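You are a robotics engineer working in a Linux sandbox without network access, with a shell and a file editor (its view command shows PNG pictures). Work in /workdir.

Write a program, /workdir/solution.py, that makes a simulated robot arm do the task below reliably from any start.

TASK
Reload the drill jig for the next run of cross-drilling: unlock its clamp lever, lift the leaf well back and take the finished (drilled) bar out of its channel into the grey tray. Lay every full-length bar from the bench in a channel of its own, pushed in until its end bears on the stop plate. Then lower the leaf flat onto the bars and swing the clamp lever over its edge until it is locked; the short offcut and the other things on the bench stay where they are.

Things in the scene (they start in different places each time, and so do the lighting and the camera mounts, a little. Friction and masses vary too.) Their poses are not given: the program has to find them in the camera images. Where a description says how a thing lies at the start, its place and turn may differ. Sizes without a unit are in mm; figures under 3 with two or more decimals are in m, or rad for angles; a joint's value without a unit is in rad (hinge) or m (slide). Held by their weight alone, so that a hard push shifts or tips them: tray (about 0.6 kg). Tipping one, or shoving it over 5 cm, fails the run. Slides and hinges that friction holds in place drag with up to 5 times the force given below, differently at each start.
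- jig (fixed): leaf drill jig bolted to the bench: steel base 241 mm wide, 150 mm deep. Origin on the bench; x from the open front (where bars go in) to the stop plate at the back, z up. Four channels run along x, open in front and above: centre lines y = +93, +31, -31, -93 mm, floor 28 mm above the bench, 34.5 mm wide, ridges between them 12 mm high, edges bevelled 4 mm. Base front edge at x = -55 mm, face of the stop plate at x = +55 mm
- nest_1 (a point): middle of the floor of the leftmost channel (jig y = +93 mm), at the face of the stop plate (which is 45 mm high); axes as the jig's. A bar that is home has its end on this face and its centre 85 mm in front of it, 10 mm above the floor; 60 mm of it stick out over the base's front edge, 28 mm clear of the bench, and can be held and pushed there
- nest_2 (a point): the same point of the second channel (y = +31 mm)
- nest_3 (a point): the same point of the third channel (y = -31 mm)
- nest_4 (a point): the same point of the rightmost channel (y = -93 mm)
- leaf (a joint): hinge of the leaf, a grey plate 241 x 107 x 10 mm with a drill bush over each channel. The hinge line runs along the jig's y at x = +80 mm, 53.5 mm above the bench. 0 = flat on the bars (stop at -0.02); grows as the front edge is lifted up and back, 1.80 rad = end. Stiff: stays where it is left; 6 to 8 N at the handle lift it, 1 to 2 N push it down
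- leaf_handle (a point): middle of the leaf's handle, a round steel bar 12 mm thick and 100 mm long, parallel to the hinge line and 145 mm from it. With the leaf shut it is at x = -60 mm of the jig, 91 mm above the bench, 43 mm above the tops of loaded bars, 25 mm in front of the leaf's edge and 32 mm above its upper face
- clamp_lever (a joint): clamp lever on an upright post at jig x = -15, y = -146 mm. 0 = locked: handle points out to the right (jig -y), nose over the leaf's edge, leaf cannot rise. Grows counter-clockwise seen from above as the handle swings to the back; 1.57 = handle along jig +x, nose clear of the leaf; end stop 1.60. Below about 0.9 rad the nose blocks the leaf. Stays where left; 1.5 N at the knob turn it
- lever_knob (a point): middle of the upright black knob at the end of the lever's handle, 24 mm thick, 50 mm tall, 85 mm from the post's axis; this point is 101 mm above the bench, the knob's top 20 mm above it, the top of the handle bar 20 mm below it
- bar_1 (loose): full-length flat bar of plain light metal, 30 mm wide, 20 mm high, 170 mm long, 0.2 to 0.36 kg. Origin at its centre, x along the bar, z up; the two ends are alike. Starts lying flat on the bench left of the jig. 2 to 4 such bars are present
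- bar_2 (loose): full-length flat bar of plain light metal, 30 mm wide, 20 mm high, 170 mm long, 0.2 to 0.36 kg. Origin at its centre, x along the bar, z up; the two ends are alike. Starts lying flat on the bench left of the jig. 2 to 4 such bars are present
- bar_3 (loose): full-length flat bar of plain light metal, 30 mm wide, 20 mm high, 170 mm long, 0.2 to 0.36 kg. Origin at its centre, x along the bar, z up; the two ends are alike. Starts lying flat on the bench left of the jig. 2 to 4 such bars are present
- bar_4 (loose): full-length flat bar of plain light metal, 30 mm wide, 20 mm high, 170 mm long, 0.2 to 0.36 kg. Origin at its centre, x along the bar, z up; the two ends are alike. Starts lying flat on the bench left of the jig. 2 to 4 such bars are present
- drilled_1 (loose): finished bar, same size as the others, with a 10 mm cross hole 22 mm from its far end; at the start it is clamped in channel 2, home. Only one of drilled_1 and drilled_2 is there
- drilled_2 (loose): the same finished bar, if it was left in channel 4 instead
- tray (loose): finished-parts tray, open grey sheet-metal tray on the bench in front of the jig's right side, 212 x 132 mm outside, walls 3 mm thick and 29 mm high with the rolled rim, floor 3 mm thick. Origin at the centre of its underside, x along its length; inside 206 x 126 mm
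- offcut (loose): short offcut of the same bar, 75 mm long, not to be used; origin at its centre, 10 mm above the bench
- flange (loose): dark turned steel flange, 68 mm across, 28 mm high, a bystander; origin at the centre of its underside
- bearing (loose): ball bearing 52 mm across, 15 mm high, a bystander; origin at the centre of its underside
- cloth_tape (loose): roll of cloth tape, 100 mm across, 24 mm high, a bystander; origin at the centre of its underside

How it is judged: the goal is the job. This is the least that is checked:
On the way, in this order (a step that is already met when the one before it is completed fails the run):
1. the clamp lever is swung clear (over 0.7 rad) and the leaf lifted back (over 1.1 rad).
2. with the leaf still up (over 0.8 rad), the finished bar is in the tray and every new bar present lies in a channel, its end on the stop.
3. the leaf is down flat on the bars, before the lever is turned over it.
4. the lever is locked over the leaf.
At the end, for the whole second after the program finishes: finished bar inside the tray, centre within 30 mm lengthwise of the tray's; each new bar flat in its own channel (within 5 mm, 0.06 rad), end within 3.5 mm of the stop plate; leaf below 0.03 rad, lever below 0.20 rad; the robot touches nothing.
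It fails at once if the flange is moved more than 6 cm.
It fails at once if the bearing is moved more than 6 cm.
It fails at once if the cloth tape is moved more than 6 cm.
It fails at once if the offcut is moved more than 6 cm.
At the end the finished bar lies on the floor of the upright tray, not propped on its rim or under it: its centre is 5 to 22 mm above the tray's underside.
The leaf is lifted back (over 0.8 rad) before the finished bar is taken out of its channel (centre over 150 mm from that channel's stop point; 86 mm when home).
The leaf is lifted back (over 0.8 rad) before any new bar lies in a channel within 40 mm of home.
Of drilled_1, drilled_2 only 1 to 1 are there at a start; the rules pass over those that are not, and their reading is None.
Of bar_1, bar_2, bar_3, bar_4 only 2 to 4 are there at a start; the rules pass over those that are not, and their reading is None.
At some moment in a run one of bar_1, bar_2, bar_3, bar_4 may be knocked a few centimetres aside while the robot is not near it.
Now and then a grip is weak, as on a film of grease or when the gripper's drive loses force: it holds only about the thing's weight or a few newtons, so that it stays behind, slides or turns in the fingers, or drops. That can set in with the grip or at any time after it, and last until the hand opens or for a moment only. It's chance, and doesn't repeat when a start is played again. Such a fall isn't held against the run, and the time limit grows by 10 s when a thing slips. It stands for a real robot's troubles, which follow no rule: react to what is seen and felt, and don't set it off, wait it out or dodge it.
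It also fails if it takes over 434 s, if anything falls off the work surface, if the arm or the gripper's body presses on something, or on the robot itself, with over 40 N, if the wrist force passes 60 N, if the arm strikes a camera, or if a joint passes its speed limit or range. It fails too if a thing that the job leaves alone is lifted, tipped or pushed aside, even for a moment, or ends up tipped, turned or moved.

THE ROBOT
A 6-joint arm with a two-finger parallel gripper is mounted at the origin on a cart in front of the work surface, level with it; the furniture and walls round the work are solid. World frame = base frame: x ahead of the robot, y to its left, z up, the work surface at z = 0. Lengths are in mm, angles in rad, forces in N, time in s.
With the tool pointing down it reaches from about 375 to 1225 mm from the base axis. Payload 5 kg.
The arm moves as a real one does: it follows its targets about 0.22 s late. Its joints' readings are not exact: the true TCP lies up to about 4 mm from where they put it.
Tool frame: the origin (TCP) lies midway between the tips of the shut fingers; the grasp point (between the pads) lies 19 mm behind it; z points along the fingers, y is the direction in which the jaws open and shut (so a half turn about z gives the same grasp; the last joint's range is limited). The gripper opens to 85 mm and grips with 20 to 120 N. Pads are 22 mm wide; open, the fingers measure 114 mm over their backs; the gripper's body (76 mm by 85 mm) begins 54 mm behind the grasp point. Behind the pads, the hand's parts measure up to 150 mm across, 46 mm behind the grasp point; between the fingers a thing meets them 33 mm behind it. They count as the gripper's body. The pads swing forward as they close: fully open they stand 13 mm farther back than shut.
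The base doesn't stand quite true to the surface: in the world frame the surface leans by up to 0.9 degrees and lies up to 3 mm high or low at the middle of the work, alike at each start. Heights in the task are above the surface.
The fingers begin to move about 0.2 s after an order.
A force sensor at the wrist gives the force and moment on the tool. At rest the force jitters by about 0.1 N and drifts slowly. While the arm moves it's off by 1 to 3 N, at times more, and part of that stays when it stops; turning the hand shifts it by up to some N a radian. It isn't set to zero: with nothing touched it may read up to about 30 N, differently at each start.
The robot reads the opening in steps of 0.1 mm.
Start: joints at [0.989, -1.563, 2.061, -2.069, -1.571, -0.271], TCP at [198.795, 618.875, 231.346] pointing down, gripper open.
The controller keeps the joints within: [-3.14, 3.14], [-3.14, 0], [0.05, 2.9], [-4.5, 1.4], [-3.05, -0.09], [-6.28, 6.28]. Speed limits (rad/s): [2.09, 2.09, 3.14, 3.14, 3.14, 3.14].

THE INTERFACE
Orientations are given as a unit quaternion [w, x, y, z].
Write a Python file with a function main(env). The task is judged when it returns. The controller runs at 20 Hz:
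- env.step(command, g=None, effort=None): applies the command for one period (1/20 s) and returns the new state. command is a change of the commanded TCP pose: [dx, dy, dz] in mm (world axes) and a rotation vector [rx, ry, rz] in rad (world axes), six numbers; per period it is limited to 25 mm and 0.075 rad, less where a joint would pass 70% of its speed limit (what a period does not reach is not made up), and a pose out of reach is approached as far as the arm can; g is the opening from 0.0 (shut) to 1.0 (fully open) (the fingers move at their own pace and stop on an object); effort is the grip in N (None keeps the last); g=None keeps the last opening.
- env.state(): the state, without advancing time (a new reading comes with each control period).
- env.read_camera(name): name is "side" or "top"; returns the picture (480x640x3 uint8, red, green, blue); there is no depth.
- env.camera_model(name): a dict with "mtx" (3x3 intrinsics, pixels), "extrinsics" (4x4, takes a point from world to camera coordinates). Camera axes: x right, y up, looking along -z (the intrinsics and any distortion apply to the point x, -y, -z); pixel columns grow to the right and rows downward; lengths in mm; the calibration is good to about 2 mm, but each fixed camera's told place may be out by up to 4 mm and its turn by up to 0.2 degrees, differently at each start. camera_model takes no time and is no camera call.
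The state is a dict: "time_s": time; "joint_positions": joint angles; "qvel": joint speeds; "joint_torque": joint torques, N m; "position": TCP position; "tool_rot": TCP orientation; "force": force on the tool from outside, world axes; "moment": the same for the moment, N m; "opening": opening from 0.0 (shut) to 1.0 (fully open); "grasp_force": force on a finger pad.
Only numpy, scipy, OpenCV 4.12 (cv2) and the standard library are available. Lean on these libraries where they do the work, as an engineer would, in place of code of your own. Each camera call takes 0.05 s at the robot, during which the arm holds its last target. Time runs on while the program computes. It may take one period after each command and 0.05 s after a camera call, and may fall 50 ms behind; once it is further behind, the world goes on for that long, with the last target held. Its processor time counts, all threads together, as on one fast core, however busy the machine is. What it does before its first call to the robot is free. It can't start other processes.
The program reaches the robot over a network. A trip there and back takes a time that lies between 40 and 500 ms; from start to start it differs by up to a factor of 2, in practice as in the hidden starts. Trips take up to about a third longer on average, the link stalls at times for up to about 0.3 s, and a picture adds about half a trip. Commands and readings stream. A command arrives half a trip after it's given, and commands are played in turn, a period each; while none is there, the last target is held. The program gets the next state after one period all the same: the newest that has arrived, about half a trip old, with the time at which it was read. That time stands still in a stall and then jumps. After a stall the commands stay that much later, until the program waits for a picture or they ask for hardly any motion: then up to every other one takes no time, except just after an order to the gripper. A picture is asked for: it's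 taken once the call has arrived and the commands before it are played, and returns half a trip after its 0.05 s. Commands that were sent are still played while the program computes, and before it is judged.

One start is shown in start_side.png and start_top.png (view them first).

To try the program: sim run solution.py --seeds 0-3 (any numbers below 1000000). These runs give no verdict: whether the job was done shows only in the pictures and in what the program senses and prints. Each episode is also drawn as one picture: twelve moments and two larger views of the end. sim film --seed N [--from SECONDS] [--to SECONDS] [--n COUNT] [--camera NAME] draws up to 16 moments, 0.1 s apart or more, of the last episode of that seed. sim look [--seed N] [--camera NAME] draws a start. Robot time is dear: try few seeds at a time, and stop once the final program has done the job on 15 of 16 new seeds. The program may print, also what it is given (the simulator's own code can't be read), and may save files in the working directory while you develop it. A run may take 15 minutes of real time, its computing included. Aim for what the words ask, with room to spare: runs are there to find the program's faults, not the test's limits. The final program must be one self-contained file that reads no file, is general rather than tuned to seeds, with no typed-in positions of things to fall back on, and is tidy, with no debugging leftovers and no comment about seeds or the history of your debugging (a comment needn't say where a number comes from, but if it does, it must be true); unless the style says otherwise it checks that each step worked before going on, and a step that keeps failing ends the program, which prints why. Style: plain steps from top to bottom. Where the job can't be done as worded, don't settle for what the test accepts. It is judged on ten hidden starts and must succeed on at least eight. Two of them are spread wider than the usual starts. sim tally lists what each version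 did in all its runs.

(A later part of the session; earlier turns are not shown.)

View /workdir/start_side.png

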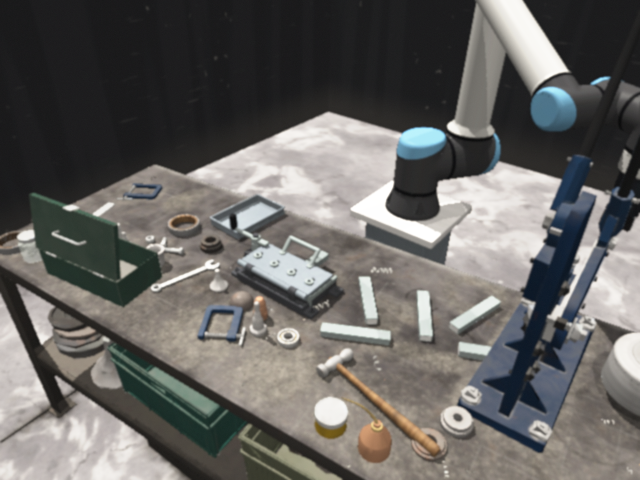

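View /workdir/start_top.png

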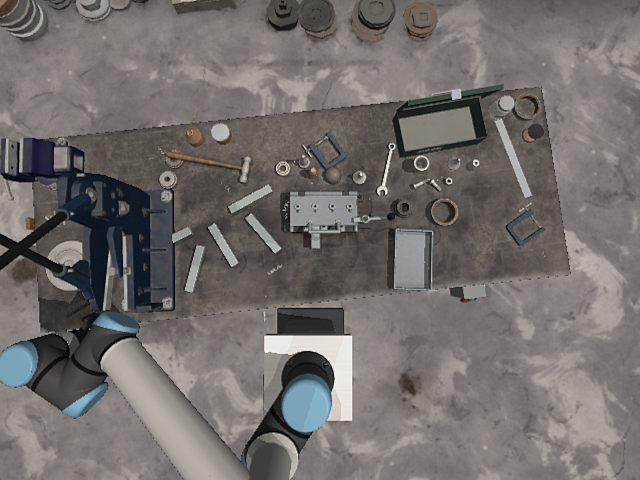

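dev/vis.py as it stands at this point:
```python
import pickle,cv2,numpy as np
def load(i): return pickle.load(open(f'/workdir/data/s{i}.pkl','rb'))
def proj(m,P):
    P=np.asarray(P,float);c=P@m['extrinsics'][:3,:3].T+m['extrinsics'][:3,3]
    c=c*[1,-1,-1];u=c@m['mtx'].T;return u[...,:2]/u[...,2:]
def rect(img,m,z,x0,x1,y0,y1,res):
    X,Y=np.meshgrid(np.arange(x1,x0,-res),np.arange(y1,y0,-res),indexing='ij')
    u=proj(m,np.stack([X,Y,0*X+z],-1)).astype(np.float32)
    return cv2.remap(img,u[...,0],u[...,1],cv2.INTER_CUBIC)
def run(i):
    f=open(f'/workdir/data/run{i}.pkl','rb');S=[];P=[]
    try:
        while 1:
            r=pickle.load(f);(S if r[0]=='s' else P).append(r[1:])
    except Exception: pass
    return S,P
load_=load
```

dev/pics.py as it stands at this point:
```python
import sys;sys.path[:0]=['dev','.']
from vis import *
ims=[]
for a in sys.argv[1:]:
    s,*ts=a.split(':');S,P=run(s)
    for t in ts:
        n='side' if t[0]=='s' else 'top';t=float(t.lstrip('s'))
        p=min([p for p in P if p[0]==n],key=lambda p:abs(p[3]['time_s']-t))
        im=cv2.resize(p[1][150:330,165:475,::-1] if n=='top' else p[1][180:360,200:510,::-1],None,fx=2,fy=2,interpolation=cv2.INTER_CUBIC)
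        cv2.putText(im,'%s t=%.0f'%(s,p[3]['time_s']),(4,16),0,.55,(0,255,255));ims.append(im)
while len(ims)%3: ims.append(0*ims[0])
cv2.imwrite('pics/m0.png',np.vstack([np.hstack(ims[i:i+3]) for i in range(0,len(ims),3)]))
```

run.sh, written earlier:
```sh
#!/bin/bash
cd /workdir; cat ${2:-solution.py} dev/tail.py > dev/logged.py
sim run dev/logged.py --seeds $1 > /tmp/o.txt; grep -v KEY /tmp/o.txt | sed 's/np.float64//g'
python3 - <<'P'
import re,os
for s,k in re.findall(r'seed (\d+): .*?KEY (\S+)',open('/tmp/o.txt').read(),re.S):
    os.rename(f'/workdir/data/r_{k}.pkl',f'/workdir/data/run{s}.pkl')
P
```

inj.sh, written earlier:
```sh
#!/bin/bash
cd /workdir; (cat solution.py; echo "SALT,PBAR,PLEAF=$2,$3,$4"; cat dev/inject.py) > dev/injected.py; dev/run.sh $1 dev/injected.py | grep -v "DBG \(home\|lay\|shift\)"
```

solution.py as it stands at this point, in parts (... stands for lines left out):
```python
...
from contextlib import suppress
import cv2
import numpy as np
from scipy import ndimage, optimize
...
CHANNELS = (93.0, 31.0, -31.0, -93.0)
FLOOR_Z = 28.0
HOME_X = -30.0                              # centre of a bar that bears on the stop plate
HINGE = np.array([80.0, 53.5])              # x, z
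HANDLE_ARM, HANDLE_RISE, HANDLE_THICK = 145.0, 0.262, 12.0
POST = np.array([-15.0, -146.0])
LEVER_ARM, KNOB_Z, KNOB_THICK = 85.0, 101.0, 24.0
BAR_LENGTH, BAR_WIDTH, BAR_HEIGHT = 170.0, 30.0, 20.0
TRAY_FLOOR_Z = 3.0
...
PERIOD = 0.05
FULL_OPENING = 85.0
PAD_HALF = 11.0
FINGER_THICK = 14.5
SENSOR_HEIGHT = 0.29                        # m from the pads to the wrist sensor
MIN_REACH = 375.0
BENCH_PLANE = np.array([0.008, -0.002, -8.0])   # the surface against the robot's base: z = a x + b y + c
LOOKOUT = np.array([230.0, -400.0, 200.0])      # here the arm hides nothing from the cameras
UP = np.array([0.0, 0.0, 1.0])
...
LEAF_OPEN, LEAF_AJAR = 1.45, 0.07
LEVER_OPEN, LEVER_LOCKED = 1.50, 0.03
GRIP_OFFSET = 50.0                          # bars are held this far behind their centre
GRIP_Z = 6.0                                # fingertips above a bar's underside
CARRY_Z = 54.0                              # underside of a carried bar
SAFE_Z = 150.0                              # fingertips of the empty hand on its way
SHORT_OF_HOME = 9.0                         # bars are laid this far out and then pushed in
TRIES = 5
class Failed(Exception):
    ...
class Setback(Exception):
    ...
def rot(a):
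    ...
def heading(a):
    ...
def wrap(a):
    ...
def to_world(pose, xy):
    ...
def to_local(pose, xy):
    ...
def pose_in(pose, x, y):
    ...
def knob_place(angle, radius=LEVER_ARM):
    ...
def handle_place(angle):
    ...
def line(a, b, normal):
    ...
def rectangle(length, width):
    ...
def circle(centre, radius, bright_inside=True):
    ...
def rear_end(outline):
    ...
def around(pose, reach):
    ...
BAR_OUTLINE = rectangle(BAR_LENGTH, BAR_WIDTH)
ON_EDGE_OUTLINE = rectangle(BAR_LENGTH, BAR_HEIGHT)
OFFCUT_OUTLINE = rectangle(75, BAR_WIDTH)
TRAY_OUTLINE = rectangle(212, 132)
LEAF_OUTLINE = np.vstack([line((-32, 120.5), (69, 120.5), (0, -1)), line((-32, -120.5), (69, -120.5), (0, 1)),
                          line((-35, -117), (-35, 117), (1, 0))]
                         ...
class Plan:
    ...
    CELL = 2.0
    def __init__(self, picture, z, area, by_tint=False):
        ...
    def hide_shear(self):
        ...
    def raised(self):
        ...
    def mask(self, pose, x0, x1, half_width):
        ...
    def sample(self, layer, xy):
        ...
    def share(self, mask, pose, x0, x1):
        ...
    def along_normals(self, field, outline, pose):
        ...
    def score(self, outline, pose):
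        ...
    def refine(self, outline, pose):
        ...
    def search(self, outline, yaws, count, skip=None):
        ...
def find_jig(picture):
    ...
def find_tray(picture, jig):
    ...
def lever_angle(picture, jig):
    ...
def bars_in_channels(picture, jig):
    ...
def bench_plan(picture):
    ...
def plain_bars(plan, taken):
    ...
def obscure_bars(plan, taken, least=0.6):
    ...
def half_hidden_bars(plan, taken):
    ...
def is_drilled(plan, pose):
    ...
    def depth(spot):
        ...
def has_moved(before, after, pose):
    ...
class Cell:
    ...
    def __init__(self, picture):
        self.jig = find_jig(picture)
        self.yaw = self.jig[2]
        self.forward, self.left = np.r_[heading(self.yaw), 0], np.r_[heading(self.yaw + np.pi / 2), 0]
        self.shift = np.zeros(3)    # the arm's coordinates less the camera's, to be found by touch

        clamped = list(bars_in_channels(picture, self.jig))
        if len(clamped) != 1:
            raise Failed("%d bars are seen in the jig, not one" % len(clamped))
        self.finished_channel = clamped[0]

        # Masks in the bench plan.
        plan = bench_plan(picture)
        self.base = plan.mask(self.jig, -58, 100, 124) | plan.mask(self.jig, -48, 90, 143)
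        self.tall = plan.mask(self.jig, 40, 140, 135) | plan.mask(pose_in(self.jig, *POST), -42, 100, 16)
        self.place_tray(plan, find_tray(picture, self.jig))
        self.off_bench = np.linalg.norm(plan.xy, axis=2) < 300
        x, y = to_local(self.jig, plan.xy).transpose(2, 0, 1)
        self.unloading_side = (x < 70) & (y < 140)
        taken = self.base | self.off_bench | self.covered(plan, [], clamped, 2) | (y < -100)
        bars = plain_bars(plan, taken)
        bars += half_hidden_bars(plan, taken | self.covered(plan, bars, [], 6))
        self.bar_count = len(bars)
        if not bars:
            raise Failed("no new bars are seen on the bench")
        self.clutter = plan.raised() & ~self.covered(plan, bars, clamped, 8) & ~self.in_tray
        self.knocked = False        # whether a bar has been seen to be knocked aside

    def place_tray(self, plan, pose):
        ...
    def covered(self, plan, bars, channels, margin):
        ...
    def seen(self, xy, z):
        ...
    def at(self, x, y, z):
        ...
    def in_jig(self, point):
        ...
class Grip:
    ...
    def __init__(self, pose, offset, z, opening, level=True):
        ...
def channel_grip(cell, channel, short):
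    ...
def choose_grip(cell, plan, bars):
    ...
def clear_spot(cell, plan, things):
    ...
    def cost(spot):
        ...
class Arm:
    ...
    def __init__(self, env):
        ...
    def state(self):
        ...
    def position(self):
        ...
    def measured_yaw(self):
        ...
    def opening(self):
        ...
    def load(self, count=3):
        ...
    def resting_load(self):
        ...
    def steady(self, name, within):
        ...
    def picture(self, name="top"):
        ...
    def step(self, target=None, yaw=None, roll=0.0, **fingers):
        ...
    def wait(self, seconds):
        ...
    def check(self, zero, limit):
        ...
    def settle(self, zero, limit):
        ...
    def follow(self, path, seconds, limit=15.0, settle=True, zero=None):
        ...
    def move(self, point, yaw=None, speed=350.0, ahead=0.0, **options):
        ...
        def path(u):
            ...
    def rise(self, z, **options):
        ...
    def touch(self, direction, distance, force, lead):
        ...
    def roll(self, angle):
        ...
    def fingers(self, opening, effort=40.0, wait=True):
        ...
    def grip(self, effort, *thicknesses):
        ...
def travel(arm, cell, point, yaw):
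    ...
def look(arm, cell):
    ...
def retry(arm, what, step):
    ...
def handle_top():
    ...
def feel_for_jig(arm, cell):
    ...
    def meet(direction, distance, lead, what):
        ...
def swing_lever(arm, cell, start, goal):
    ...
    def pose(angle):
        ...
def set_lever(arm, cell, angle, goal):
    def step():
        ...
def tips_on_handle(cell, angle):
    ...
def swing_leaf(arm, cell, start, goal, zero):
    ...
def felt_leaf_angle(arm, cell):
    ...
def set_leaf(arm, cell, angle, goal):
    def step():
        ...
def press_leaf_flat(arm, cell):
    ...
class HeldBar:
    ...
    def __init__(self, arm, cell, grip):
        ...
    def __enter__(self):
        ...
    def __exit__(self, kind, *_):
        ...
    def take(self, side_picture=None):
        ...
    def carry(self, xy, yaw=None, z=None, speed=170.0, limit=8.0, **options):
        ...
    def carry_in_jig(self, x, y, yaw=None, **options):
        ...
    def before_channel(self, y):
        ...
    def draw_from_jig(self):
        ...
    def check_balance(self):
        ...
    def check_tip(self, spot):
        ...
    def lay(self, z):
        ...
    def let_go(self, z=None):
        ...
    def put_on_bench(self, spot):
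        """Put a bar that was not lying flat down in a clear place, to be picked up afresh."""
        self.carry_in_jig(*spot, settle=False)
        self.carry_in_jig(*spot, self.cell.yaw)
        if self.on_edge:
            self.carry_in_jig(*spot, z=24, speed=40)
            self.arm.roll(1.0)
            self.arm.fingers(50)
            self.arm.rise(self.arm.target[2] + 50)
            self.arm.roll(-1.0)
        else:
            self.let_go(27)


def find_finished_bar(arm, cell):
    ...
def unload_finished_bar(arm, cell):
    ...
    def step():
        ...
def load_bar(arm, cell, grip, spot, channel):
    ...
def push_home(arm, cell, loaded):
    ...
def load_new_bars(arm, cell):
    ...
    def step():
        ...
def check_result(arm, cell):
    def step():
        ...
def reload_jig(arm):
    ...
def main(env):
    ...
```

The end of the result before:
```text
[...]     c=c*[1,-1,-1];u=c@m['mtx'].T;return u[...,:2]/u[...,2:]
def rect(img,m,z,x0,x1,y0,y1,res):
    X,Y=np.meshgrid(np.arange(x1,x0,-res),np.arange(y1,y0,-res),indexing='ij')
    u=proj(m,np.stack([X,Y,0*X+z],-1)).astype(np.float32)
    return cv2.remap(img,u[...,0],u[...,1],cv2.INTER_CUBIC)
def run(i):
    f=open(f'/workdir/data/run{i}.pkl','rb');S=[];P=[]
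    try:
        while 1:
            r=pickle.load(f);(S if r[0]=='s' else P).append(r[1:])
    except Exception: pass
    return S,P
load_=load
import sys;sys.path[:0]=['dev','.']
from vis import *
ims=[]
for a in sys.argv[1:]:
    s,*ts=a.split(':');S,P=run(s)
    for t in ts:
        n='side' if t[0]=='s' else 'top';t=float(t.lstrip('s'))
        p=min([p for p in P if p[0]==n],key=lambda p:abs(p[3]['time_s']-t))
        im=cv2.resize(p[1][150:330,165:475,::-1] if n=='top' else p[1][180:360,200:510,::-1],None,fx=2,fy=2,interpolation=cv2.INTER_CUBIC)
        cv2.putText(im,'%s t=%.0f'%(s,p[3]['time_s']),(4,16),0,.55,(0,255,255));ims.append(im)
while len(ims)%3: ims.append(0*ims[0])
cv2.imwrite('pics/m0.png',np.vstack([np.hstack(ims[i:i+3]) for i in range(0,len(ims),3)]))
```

```bash
cd /workdir && cat > dev/t6.py <<'E'
import sys;sys.path[:0]=['dev','.']
from vis import *
import solution as S_
from solution import *
np.set_printoptions(precision=2,suppress=True)
def info(pic,jig):
    plan, end = Plan(pic, FLOOR_Z + BAR_HEIGHT, around(jig, 260)), rear_end(BAR_OUTLINE)
    face=end[end[:,2]!=0]
    out=[]
    for channel, y in enumerate(CHANNELS):
        guesses = [pose_in(jig, HOME_X - short, y) for short in np.arange(-2.0, 24, 2)]
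        pose, score = plan.refine(end, max(guesses, key=lambda guess: plan.score(end, guess)))
        tip, root = to_local(jig, to_world(pose, [(-BAR_LENGTH / 2, 0), (-45, 0)]))
        if score > 0.7 and abs(tip[1] - y) < 6.5 and abs(root[1] - y) < 5:
            out.append((channel,score,plan.score(face,pose),HOME_X - BAR_LENGTH / 2 - tip[0]))
    return out
R=[]
for s in [0,1,2,3,4,5,6,7,12,13,14,15,16,17,18,19]:
    S,P=run(s);P=[p for p in P if p[0]=='top'];jig=find_jig(P[0][1:3])
    for p in P:
        if np.hypot(*(p[3]['position'][:2]-LOOKOUT[:2]))<40 or p is P[0]:
            for o in info(p[1:3],jig): R.append((s,p[3]['time_s'],*o))
for s in range(100,164):
    d=load_(s)
    pic=d['top'] if isinstance(d,dict) else d[0]
    try:
        for o in info(pic,find_jig(pic)): R.append((s,0,*o))
    except Exception as e: print(type(d), e); break
R=np.array(R);print(len(R));print(R[np.argsort(R[:,4])][:30]);print(R[np.argsort(R[:,5])][:20])
E
OMP_NUM_THREADS=1 python3 dev/t6.py; cat dev/t2.py; python3 dev/pics.py 17:149:202:s130
```

```text
<class 'dict'> too many values to unpack (expected 2)
186
[[ 17.   183.48   1.     0.74   0.04  -7.89]
 [ 17.   149.01   1.     0.74   0.04  -7.14]
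 [ 17.   220.72   1.     0.74   0.05  -8.87]
 [ 17.   202.27   1.     0.74   0.05  -9.03]
 [ 17.   275.39   1.     0.74   0.06  -9.02]
 [ 17.   257.17   1.     0.74   0.06  -9.01]
 [ 17.   348.47   1.     0.74   0.06  -9.03]
 [ 17.   293.59   1.     0.74   0.06  -9.01]
 [ 17.   311.68   1.     0.74   0.06  -9.  ]
 [ 17.   366.76   1.     0.74   0.06  -9.02]
 [ 17.   330.07   1.     0.74   0.06  -9.  ]
 [ 17.   238.88   1.     0.74   0.07  -8.95]
 [ 12.     0.32   3.     0.94   0.9    1.36]
 [  5.   155.81   1.     0.94   0.91   8.5 ]
 [  5.   124.69   1.     0.94   0.91   8.51]
 [  0.   197.7    2.     0.95   0.91   7.79]
 [  0.     0.4    3.     0.94   0.91   1.15]
 [  0.   217.42   2.     0.95   0.91   7.8 ]
 [  0.   207.62   2.     0.95   0.91   7.8 ]
 [  0.   187.89   2.     0.95   0.91   7.79]
 [  0.   177.92   2.     0.95   0.91   7.8 ]
 [  7.   214.94   0.     0.94   0.91   9.33]
 [ 15.   202.82   2.     0.94   0.91   9.7 ]
 [ 15.   236.18   2.     0.94   0.91   9.7 ]
 [ 15.   170.8    2.     0.94   0.91   9.7 ]
 [ 15.   147.94   2.     0.94   0.91   9.7 ]
 [ 15.   123.89   2.     0.94   0.91   9.7 ]
 [  2.     0.38   3.     0.94   0.92   1.39]
 [ 15.   236.18   0.     0.95   0.92  10.47]
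 [ 19.   207.07   1.     0.94   0.92   0.38]]
[[ 17.   348.47   1.     0.74   0.06  -9.03]
 [ 17.   202.27   1.     0.74   0.05  -9.03]
 [ 17.   275.39   1.     0.74   0.06  -9.02]
 [ 17.   366.76   1.     0.74   0.06  -9.02]
 [ 17.   293.59   1.     0.74   0.06  -9.01]
 [ 17.   257.17   1.     0.74   0.06  -9.01]
 [ 17.   311.68   1.     0.74   0.06  -9.  ]
 [ 17.   330.07   1.     0.74   0.06  -9.  ]
 [ 17.   238.88   1.     0.74   0.07  -8.95]
 [ 17.   220.72   1.     0.74   0.05  -8.87]
 [ 17.   183.48   1.     0.74   0.04  -7.89]
 [ 17.   149.01   1.     0.74   0.04  -7.14]
 [ 17.   348.47   2.     0.95   0.93  -0.94]
 [ 17.   311.68   2.     0.96   0.94  -0.93]
 [ 17.   366.76   2.     0.95   0.92  -0.93]
 [ 17.   293.59   2.     0.96   0.94  -0.92]
 [ 17.   257.17   2.     0.95   0.93  -0.92]
 [ 17.   275.39   2.     0.95   0.93  -0.9 ]
 [ 17.   238.88   2.     0.95   0.92  -0.87]
 [ 17.   330.07   2.     0.95   0.93  -0.86]]
import sys;sys.path[:0]=['dev','.']
from vis import *; from solution import *
import time, multiprocessing as mp
np.set_printoptions(precision=2,suppress=True,linewidth=200)
cv2.setNumThreads(1)
def f(i):
    d=load_(i);pic=d['top'],d['top_m'];t=time.time()
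    c=Cell(pic);t1=time.time();p=bench_plan(pic);b=plain_bars(p,c.covered(p,[],[c.finished_channel],2)|c.in_tray);t2=time.time()
    g,sp=choose_grip(c,p,b);t3=time.time()
    #_side|c.covered(p,b,[],6);o=p.search(OFFCUT_OUTLINE,np.arange(0,np.pi,.12),2,taken|p.hidden)
    return '%d:%d/%d'%(i,c.bar_count,len(b)),#g.offset,round(g.opening),g.level,sp,'','%.1f %.1f %.1f'%(t1-t,t2-t1,t3-t2)
with mp.Pool(4) as P:
    for r in P.map(f,list(range(16))+list(range(100,164))): print(*r,end=' ')
```

```bash
cd /workdir && python3 - <<'E'
s=open('solution.py').read()
s=s.replace("""        if score > 0.7 and abs(tip[1] - y) < 6.5 and abs(root[1] - y) < 5:
""","""        end_face = plan.score(end[end[:, 2] != 0], pose)
        if min(score, end_face) > 0.7 and abs(tip[1] - y) < 6.5 and abs(root[1] - y) < 5:
""")
open('solution.py','w').write(s)
E
cat > dev/t7.py <<'E'
import sys;sys.path[:0]=['dev','.']
from vis import *
from solution import *
np.set_printoptions(precision=2,suppress=True)
s=int(sys.argv[1]);S,P=run(s);P=[p for p in P if p[0]=='top'];cell=Cell(P[0][1:3]);print(cell.jig,cell.bar_count)
for t in sys.argv[2:]:
    p=min(P,key=lambda p:abs(p[3]['time_s']-float(t)));picture=p[1:3]
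    loaded, plan = bars_in_channels(picture, cell.jig), bench_plan(picture)
    taken = cell.covered(plan, [], loaded, 2) | cell.in_tray | cell.off_bench
    bars = plain_bars(plan, taken)
    strays = obscure_bars(plan, taken | cell.clutter | cell.base | cell.tall | cell.covered(plan, bars, [], 6))
    L=lambda b:np.r_[to_local(cell.jig,b[:2]),wrap(b[2]-cell.yaw)]
    print(t,loaded,[L(b) for b in bars],[L(b) for b in strays])
    for bb in (strays[:1],bars):
        if bb:
            g,sp=choose_grip(cell,plan,bb);print(L(g.pose),g.offset,g.z,g.opening,g.level,sp,np.hypot(*to_world(g.pose,(-g.offset,0))))
E
python3 dev/t7.py 17 149 202
```

View /workdir/pics/m0.png

```text
[575.31 -95.42  -0.07] 3
149 {2: np.float64(11.032532778812396)} [array([-130.96,  515.19,    2.85]), array([-110.03,   33.52,    3.12])] []
[-110.03   33.52   -0.02] 50.0 6.0 54.0 False (-90, 240) 421.0894548347146
202 {0: np.float64(9.722649888371265), 2: np.float64(-0.24067473489228064)} [array([-101.63,   33.37,    3.12])] [array([ 298.87, -322.66,   -1.32])]
[ 298.87 -322.66    1.82] 50.0 6.0 54.0 True (-90, 240) 988.1165387016331
[-101.63   33.37   -0.02] 50.0 6.0 54.0 False (-90, 240) 429.49477347844675
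```

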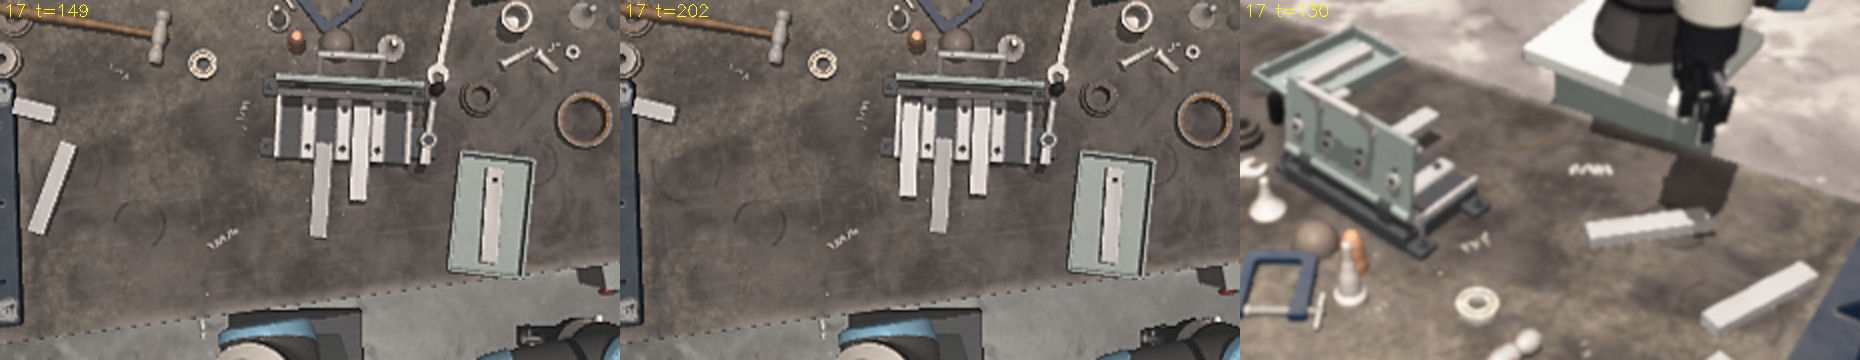

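```bash
cd /workdir && cat > dev/t8.py <<'E'
import sys;sys.path[:0]=['dev','.']
from vis import *; from solution import *
import multiprocessing as mp
np.set_printoptions(precision=0,suppress=True,linewidth=200)
cv2.setNumThreads(1)
def f(i):
    d=load_(i);pic=d['top'],d['top_m']
    c=Cell(pic);p=bench_plan(pic);taken=c.covered(p,[],[c.finished_channel],2)|c.in_tray|c.off_bench;b=plain_bars(p,taken)
    st=obscure_bars(p, taken | c.clutter | c.base | c.tall | c.covered(p, b, [], 6))
    return [np.r_[to_local(c.jig,x[:2]),x[:2]] for x in b],[np.r_[i,c.bar_count-len(b),to_local(c.jig,x[:2])] for x in st]
with mp.Pool(4) as P: R=P.map(f,list(range(16))+list(range(100,164)))
B=np.array([x for r in R for x in r[0]]);print(B.min(0),B.max(0));print(np.array([x for r in R for x in r[1]]))
E
OMP_NUM_THREADS=1 python3 dev/t8.py
```

```text
[-330.  105.  294.  104.] [141. 525. 690. 444.]
[[   0.    0.  341. -299.]
 [   1.    0.  228. -532.]
 [   2.    0.  349. -294.]
 [   3.    0.  277. -464.]
 [   4.    0.  390. -330.]
 [   7.    0.  336. -454.]
 [  10.    0.  318. -303.]
 [  11.    0.  390. -361.]
 [  12.    0.  341. -378.]
 [  14.    0.  244. -439.]
 [ 101.    0.  275. -363.]
 [ 103.    0.  329. -327.]
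 [ 105.    0.  283. -446.]
 [ 107.    0.  259. -444.]
 [ 108.    0.  306. -422.]
 [ 109.    0.  339. -484.]
 [ 110.    0.  278. -467.]
 [ 111.    0.  211.  353.]
 [ 112.    0.  355. -297.]
 [ 113.    0.  299. -349.]
 [ 114.    0.  268. -451.]
 [ 115.    0.  251. -394.]
 [ 118.    0.  352. -459.]
 [ 120.    0.  261. -341.]
 [ 124.    0.  271. -373.]
 [ 126.    0.  239. -401.]
 [ 129.    0.  243. -386.]
 [ 130.    0.  309. -428.]
 [ 131.    0.  353. -409.]
 [ 132.    0.  249. -417.]
 [ 134.    0.  241. -389.]
 [ 136.    0.  329. -342.]
 [ 137.    0.  267. -386.]
 [ 139.    0.  344. -332.]
 [ 140.    0.  322. -406.]
 [ 141.    0.  299. -370.]
 [ 145.    0.  351. -426.]
 [ 146.    0.  247.  500.]
 [ 147.    0.  270. -392.]
 [ 148.    0.  294. -404.]
 [ 149.    0.  294. -382.]
 [ 150.    0.  361. -441.]
 [ 152.    0.  282. -440.]
 [ 155.    0.  255. -522.]
 [ 157.    0.  343. -450.]
 [ 158.    0.  265. -395.]
 [ 159.    0.  322. -456.]
 [ 161.    0.  310. -398.]
 [ 163.    0.  253. -439.]]
```

```bash
cd /workdir && python3 - <<'E'
s=open('solution.py').read()
s=s.replace("""        if min(score, end_face) > 0.7 and abs(tip[1] - y) < 6.5 and abs(root[1] - y) < 5:
            found[channel] = HOME_X - BAR_LENGTH / 2 - tip[0]
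""","""        short = HOME_X - BAR_LENGTH / 2 - tip[0]    # from 25 mm on, a bar tips out over the front edge
        if min(score, end_face) > 0.7 and short < 21 and abs(tip[1] - y) < 6.5 and abs(root[1] - y) < 5:
            found[channel] = short
""")
s=s.replace("""        self.unloading_side = (x < 70) & (y < 140)
""","""        self.loading_side, self.unloading_side = (x < 185) & (y > -190), (x < 70) & (y < 140)
""")
s=s.replace("""            strays = obscure_bars(plan, taken | cell.clutter | cell.base | cell.tall | cell.covered(plan, bars, [], 6))
""","""            taken |= ~cell.loading_side | cell.clutter | cell.base | cell.tall | cell.covered(plan, bars, [], 6)
            strays = obscure_bars(plan, taken)
""")
open('solution.py','w').write(s)
E
cat > dev/edge.py <<'E'


def reload_jig(arm):
    picture = arm.picture(); cell = Cell(picture)
    arm.move(arm.target * (0.7, 0.7, 1), settle=False)
    feel_for_jig(arm, cell)
    def find():
        plan = bench_plan(look(arm, cell))
        taken = cell.covered(plan, [], [cell.finished_channel], 2) | cell.in_tray | cell.off_bench | cell.base
        bars = plain_bars(plan, taken)
        strays = obscure_bars(plan, taken | ~cell.loading_side | cell.clutter | cell.tall | cell.covered(plan, bars, [], 6))
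        print('find', arm.state['time_s'], cell.bar_count, [to_local(cell.jig, b[:2]) for b in bars], [to_local(cell.jig, b[:2]) for b in strays])
        return plan, bars, strays
    plan, bars, _ = find()
    grip, spot = choose_grip(cell, plan, bars)
    with HeldBar(arm, cell, grip) as bar:
        bar.take(); bar.carry_in_jig(*spot, settle=False); bar.carry_in_jig(*spot, cell.yaw)
        bar.carry_in_jig(*spot, z=44, speed=40)
        arm.roll(1.3); arm.fingers(50); arm.rise(arm.target[2] + 50); arm.roll(-1.3)
    print('spot', spot)
    plan, bars, strays = find()
    b = strays[:1] or [min(bars, key=lambda b: np.hypot(*to_local(cell.jig, b[:2]) - spot))]
    grip, spot = choose_grip(cell, plan, b)
    with HeldBar(arm, cell, grip) as bar:
        bar.take(); print('on edge', bar.on_edge, arm.opening)
        bar.put_on_bench(spot)
    find()
E
cat solution.py dev/edge.py > dev/edged.py; dev/run.sh 20-21 dev/edged.py
```

```text
seed 20: ran (96.67 s, 8.78 s of it while the program computed)
  peaks (forces smoothed over 0.04 s; joint_speed as a share of its limit): {'wrist_N': 20.83, 'joint_speed': 0.43}
  printed:
    find 42.0167 4 [array([-13.26, 305.02]), array([-33.25, 431.71]), array([-222.96,  319.1 ]), array([-176.39,  449.6 ])] []
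    DBG balance 2.47 0.009
    spot (-65, 215)
    find 71.0833 4 [array([-33.33, 431.57]), array([-222.84,  318.97]), array([-65.66, 227.09]), array([-176.38,  449.52])] []
    DBG balance 2.31 -0.002
    on edge False 27.85292740046838
    find 92.5 4 [array([-66.06, 214.46]), array([-33.28, 431.65]), array([-222.87,  319.  ]), array([-176.39,  449.51])] []
seed 21: ran (86.59 s, 6.4 s of it while the program computed)
  peaks (forces smoothed over 0.04 s; joint_speed as a share of its limit): {'wrist_N': 21.34, 'joint_speed': 0.44}
  printed:
    find 33.3167 3 [array([-99.53, 312.96]), array([-127.25,  153.06]), array([-263.74,  304.76])] []
    DBG balance 2.68 0.012
    spot (-90, 290)
    find 61.0333 3 [array([-124.97,  150.48]), array([-263.74,  304.76]), array([-44.87, 289.11])] []
    DBG balance 2.92 0.0
    on edge False 27.85292740046838
    find 82.3667 3 [array([-125.  ,  150.43]), array([-263.75,  304.76]), array([-90.14, 266.14])] []
seed 20 drawn, picture: /workdir/pics/film_44_20.png
seed 21 drawn, picture: /workdir/pics/film_44_21.png
2 run
```

```bash
cd /workdir && python3 dev/pics.py 20:42:71:92 21:33:61:82; sim film --seed 21 --from 42 --to 56 --n 8 --camera side
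```

View /workdir/pics/m0.png

```text
picture: /workdir/pics/part_1_21.png
```

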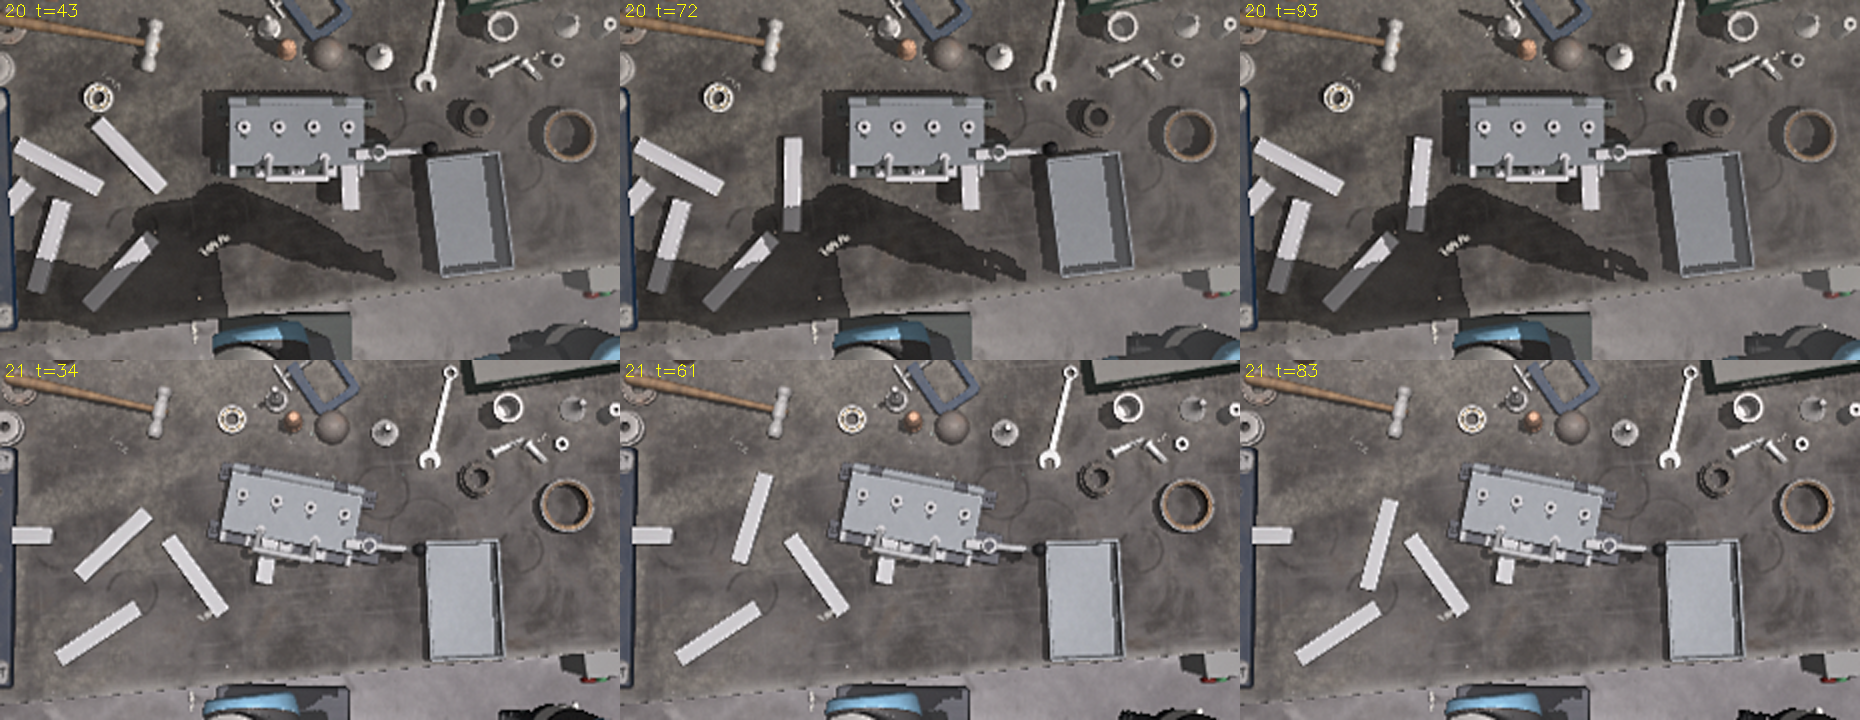

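View /workdir/pics/part_1_21.png

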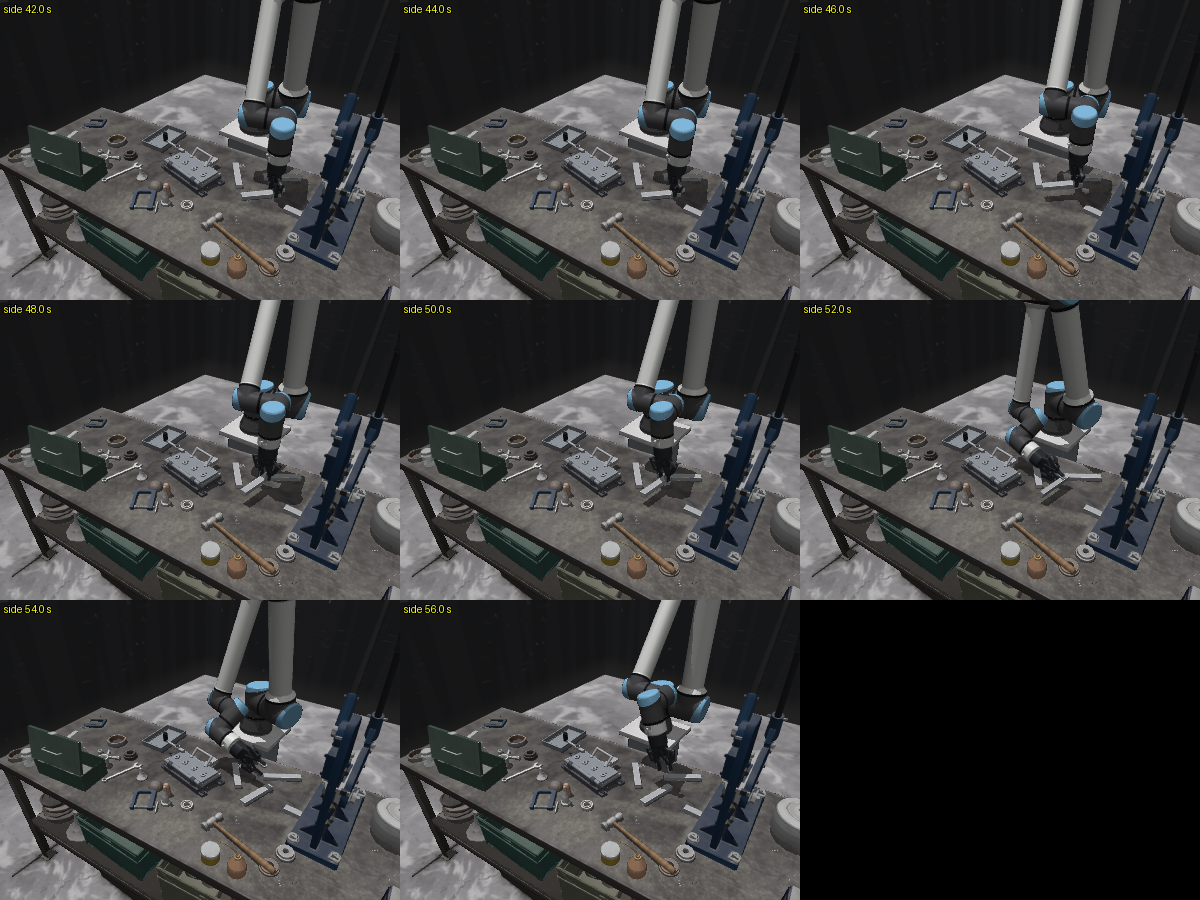

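```bash
cd /workdir && python3 - <<'E'
s=open('solution.py').read()
s=s.replace("""z=24, speed=40)
            self.arm.roll(1.0)""","""z=34, speed=40)
            self.arm.roll(0.85)""").replace("self.arm.roll(-1.0)","self.arm.roll(-0.85)")
open('solution.py','w').write(s)
E
dev/inj.sh 22-25 5 0.6 0.5
```

```text
seed 22: stopped at 223.68 s: the force at the wrist passed 60 N (223.68 s, 8.72 s of it while the program computed)
  peaks (forces smoothed over 0.04 s; joint_speed as a share of its limit): {'wrist_N': 61.29, 'joint_speed': 0.43}
  printed:
    INJECT drop 60 [512. -60.  88.] ['swing_leaf:691', 'step:721']
    65 s, swinging the leaf: the hand met 47 N
    INJECT drop 69 [532. -60. 123.] ['swing_leaf:691', 'step:721']
    74 s, swinging the leaf: the hand met 46 N
    DBG give [-0.36  0.35  0.34]
    DBG leaf 1.441244607573007
    DBG balance 3.44 0.019
    INJECT drop 106 [ 389. -345.   57.] ['step:898']
    DBG balance 3.29 0.023
    109 s, unloading the finished bar: the grip gave way
    DBG look 113.8583 {} 4
    DBG balance 3.58 0.029
    DBG balance 3.18 0.024
    DBG tip 0.96 [2.12 0.95]
    DBG balance 3.18 0.013
    DBG look 146.2583 {3: (11.131110652127603)} 3
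    DBG balance 3.39 -0.012
    DBG balance 3.1 0.003
    DBG tip 0.97 [-0.7  -1.17]
    INJECT drop 167 [401.   2.  56.] ['load_bar:923', 'step:968']
    170 s, loading the new bars: the grip gave way
    DBG look 172.8083 {3: (11.136885891622214)} 3
    DBG balance 3.32 0.024
    DBG balance 3.81 -0.01
    DBG tip 0.96 [-0.69 -1.17]
    INJECT drop 192 [375. -83.  56.] ['load_bar:924', 'step:968']
    195 s, loading the new bars: the grip gave way
    DBG look 196.975 {3: (11.135460546176986)} 3
    DBG balance 3.29 0.019
    DBG balance 3.12 0.036
    DBG tip 0.96 [ 2.1  -0.04]
    INJECT drop 220 [373. -90.  56.] ['load_bar:924', 'step:968']
seed 23: ran (220.32 s, 8.69 s of it while the program computed)
  peaks (forces smoothed over 0.04 s; joint_speed as a share of its limit): {'wrist_N': 21.28, 'joint_speed': 0.45}
  printed:
    INJECT drop 56 [576.  14. 158.] ['swing_leaf:691', 'step:721']
    DBG give [-1.04  0.37  0.74]
    DBG leaf 1.440359838224996
    DBG balance 2.69 0.005
    INJECT drop 80 [ 370. -290.   57.] ['step:898']
    DBG balance 0.0 0.009
    83 s, unloading the finished bar: the bar has turned in the fingers
    DBG look 86.575 {} 2
    DBG balance 3.16 0.034
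    DBG balance 2.79 0.006
    DBG tip 0.94 [1.1  0.01]
    DBG balance 2.76 0.001
    DBG look 117.95 {1: (9.985393899772902)} 1
    DBG balance 2.46 0.011
    DBG balance 2.02 -0.008
    DBG tip 0.93 [ 0.29 -0.64]
    INJECT drop 140 [400. 145.  55.] ['load_bar:924', 'step:968']
    143 s, loading the new bars: the grip gave way
    DBG look 146.1083 {1: (10.028418665999325)} 1
    167 s, loading the new bars: a bar did not lie flat and was put straight
    DBG look 171.4667 {1: (9.956154634068582)} 1
    DBG balance 2.22 0.008
    DBG balance 2.21 0.019
    DBG tip 0.93 [1.12 0.01]
    DBG balance 2.2 0.006
    INJECT drop 194 [501. 120.  31.] ['lay:833', 'load_bar:926', 'step:968']
    DBG look 197.9667 {0: (9.14061492355691), 1: (9.79277189906081)} 0
    DBG look 217.675 {0: (0.4490293824784857), 1: (0.4714276065627132)} 0
    Stopped: test over
seed 24: ran (200.52 s, 5.88 s of it while the program computed)
  peaks (forces smoothed over 0.04 s; joint_speed as a share of its limit): {'wrist_N': 26.65, 'joint_speed': 0.43}
  printed:
    INJECT drop 60 [526. -94. 145.] ['swing_leaf:691', 'step:721']
    DBG give [-1.63 -1.11  0.95]
    DBG leaf 1.4362995561425
    DBG balance 2.1 0.007
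    DBG balance 2.31 0.006
    DBG look 96.4167 {} 2
    DBG balance 1.72 0.008
    DBG balance 1.91 -0.0
    DBG tip 0.95 [-0.11  1.34]
    DBG balance 1.92 -0.0
    DBG look 127.4167 {1: (7.941154474477628)} 1
    141 s, loading the new bars: the grip gave way
    DBG look 145.8333 {1: (7.941021779212349)} 1
    DBG balance 3.14 0.011
    DBG balance 2.96 0.016
    DBG tip 0.96 [1.97 1.04]
    DBG balance 3.01 0.015
    DBG look 177.575 {0: (8.644676808252086), 1: (7.929111918790397)} 0
    DBG look 197.6917 {0: (0.6729224740748236), 1: (-0.43050528170327595)} 0
    Stopped: test over
seed 25: ran (172.47 s, 7.09 s of it while the program computed)
  peaks (forces smoothed over 0.04 s; joint_speed as a share of its limit): {'wrist_N': 20.25, 'joint_speed': 0.44}
  printed:
    DBG give [-1.27 -0.63  0.68]
    DBG leaf 1.4377156451896045
    DBG balance 3.17 -0.004
    INJECT drop 82 [ 365. -241.   56.] ['step:898']
    85 s, unloading the finished bar: the grip gave way
    DBG look 89.2083 {} 2
    DBG balance 2.37 0.005
    DBG balance 1.88 0.016
    DBG tip 0.93 [ 1.47 -0.65]
    DBG balance 2.2 0.003
    DBG look 119.9167 {1: (9.191740617106646)} 1
    DBG balance 3.07 0.0
    DBG balance 2.63 -0.003
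    DBG tip 0.93 [1.77 1.55]
    DBG balance 2.57 0.005
    INJECT drop 144 [450.  87.  33.] ['lay:832', 'load_bar:926', 'step:968']
    DBG look 149.5083 {0: (8.073932780207116), 1: (9.192296700939494)} 0
    DBG look 169.8833 {0: (-0.0032599429652151457), 1: (1.2128292307498043)} 0
    Stopped: test over
seed 22 drawn, picture: /workdir/pics/film_48_22.png
seed 23 drawn, picture: /workdir/pics/film_48_23.png
seed 24 drawn, picture: /workdir/pics/film_48_24.png
seed 25 drawn, picture: /workdir/pics/film_48_25.png
4 run
```

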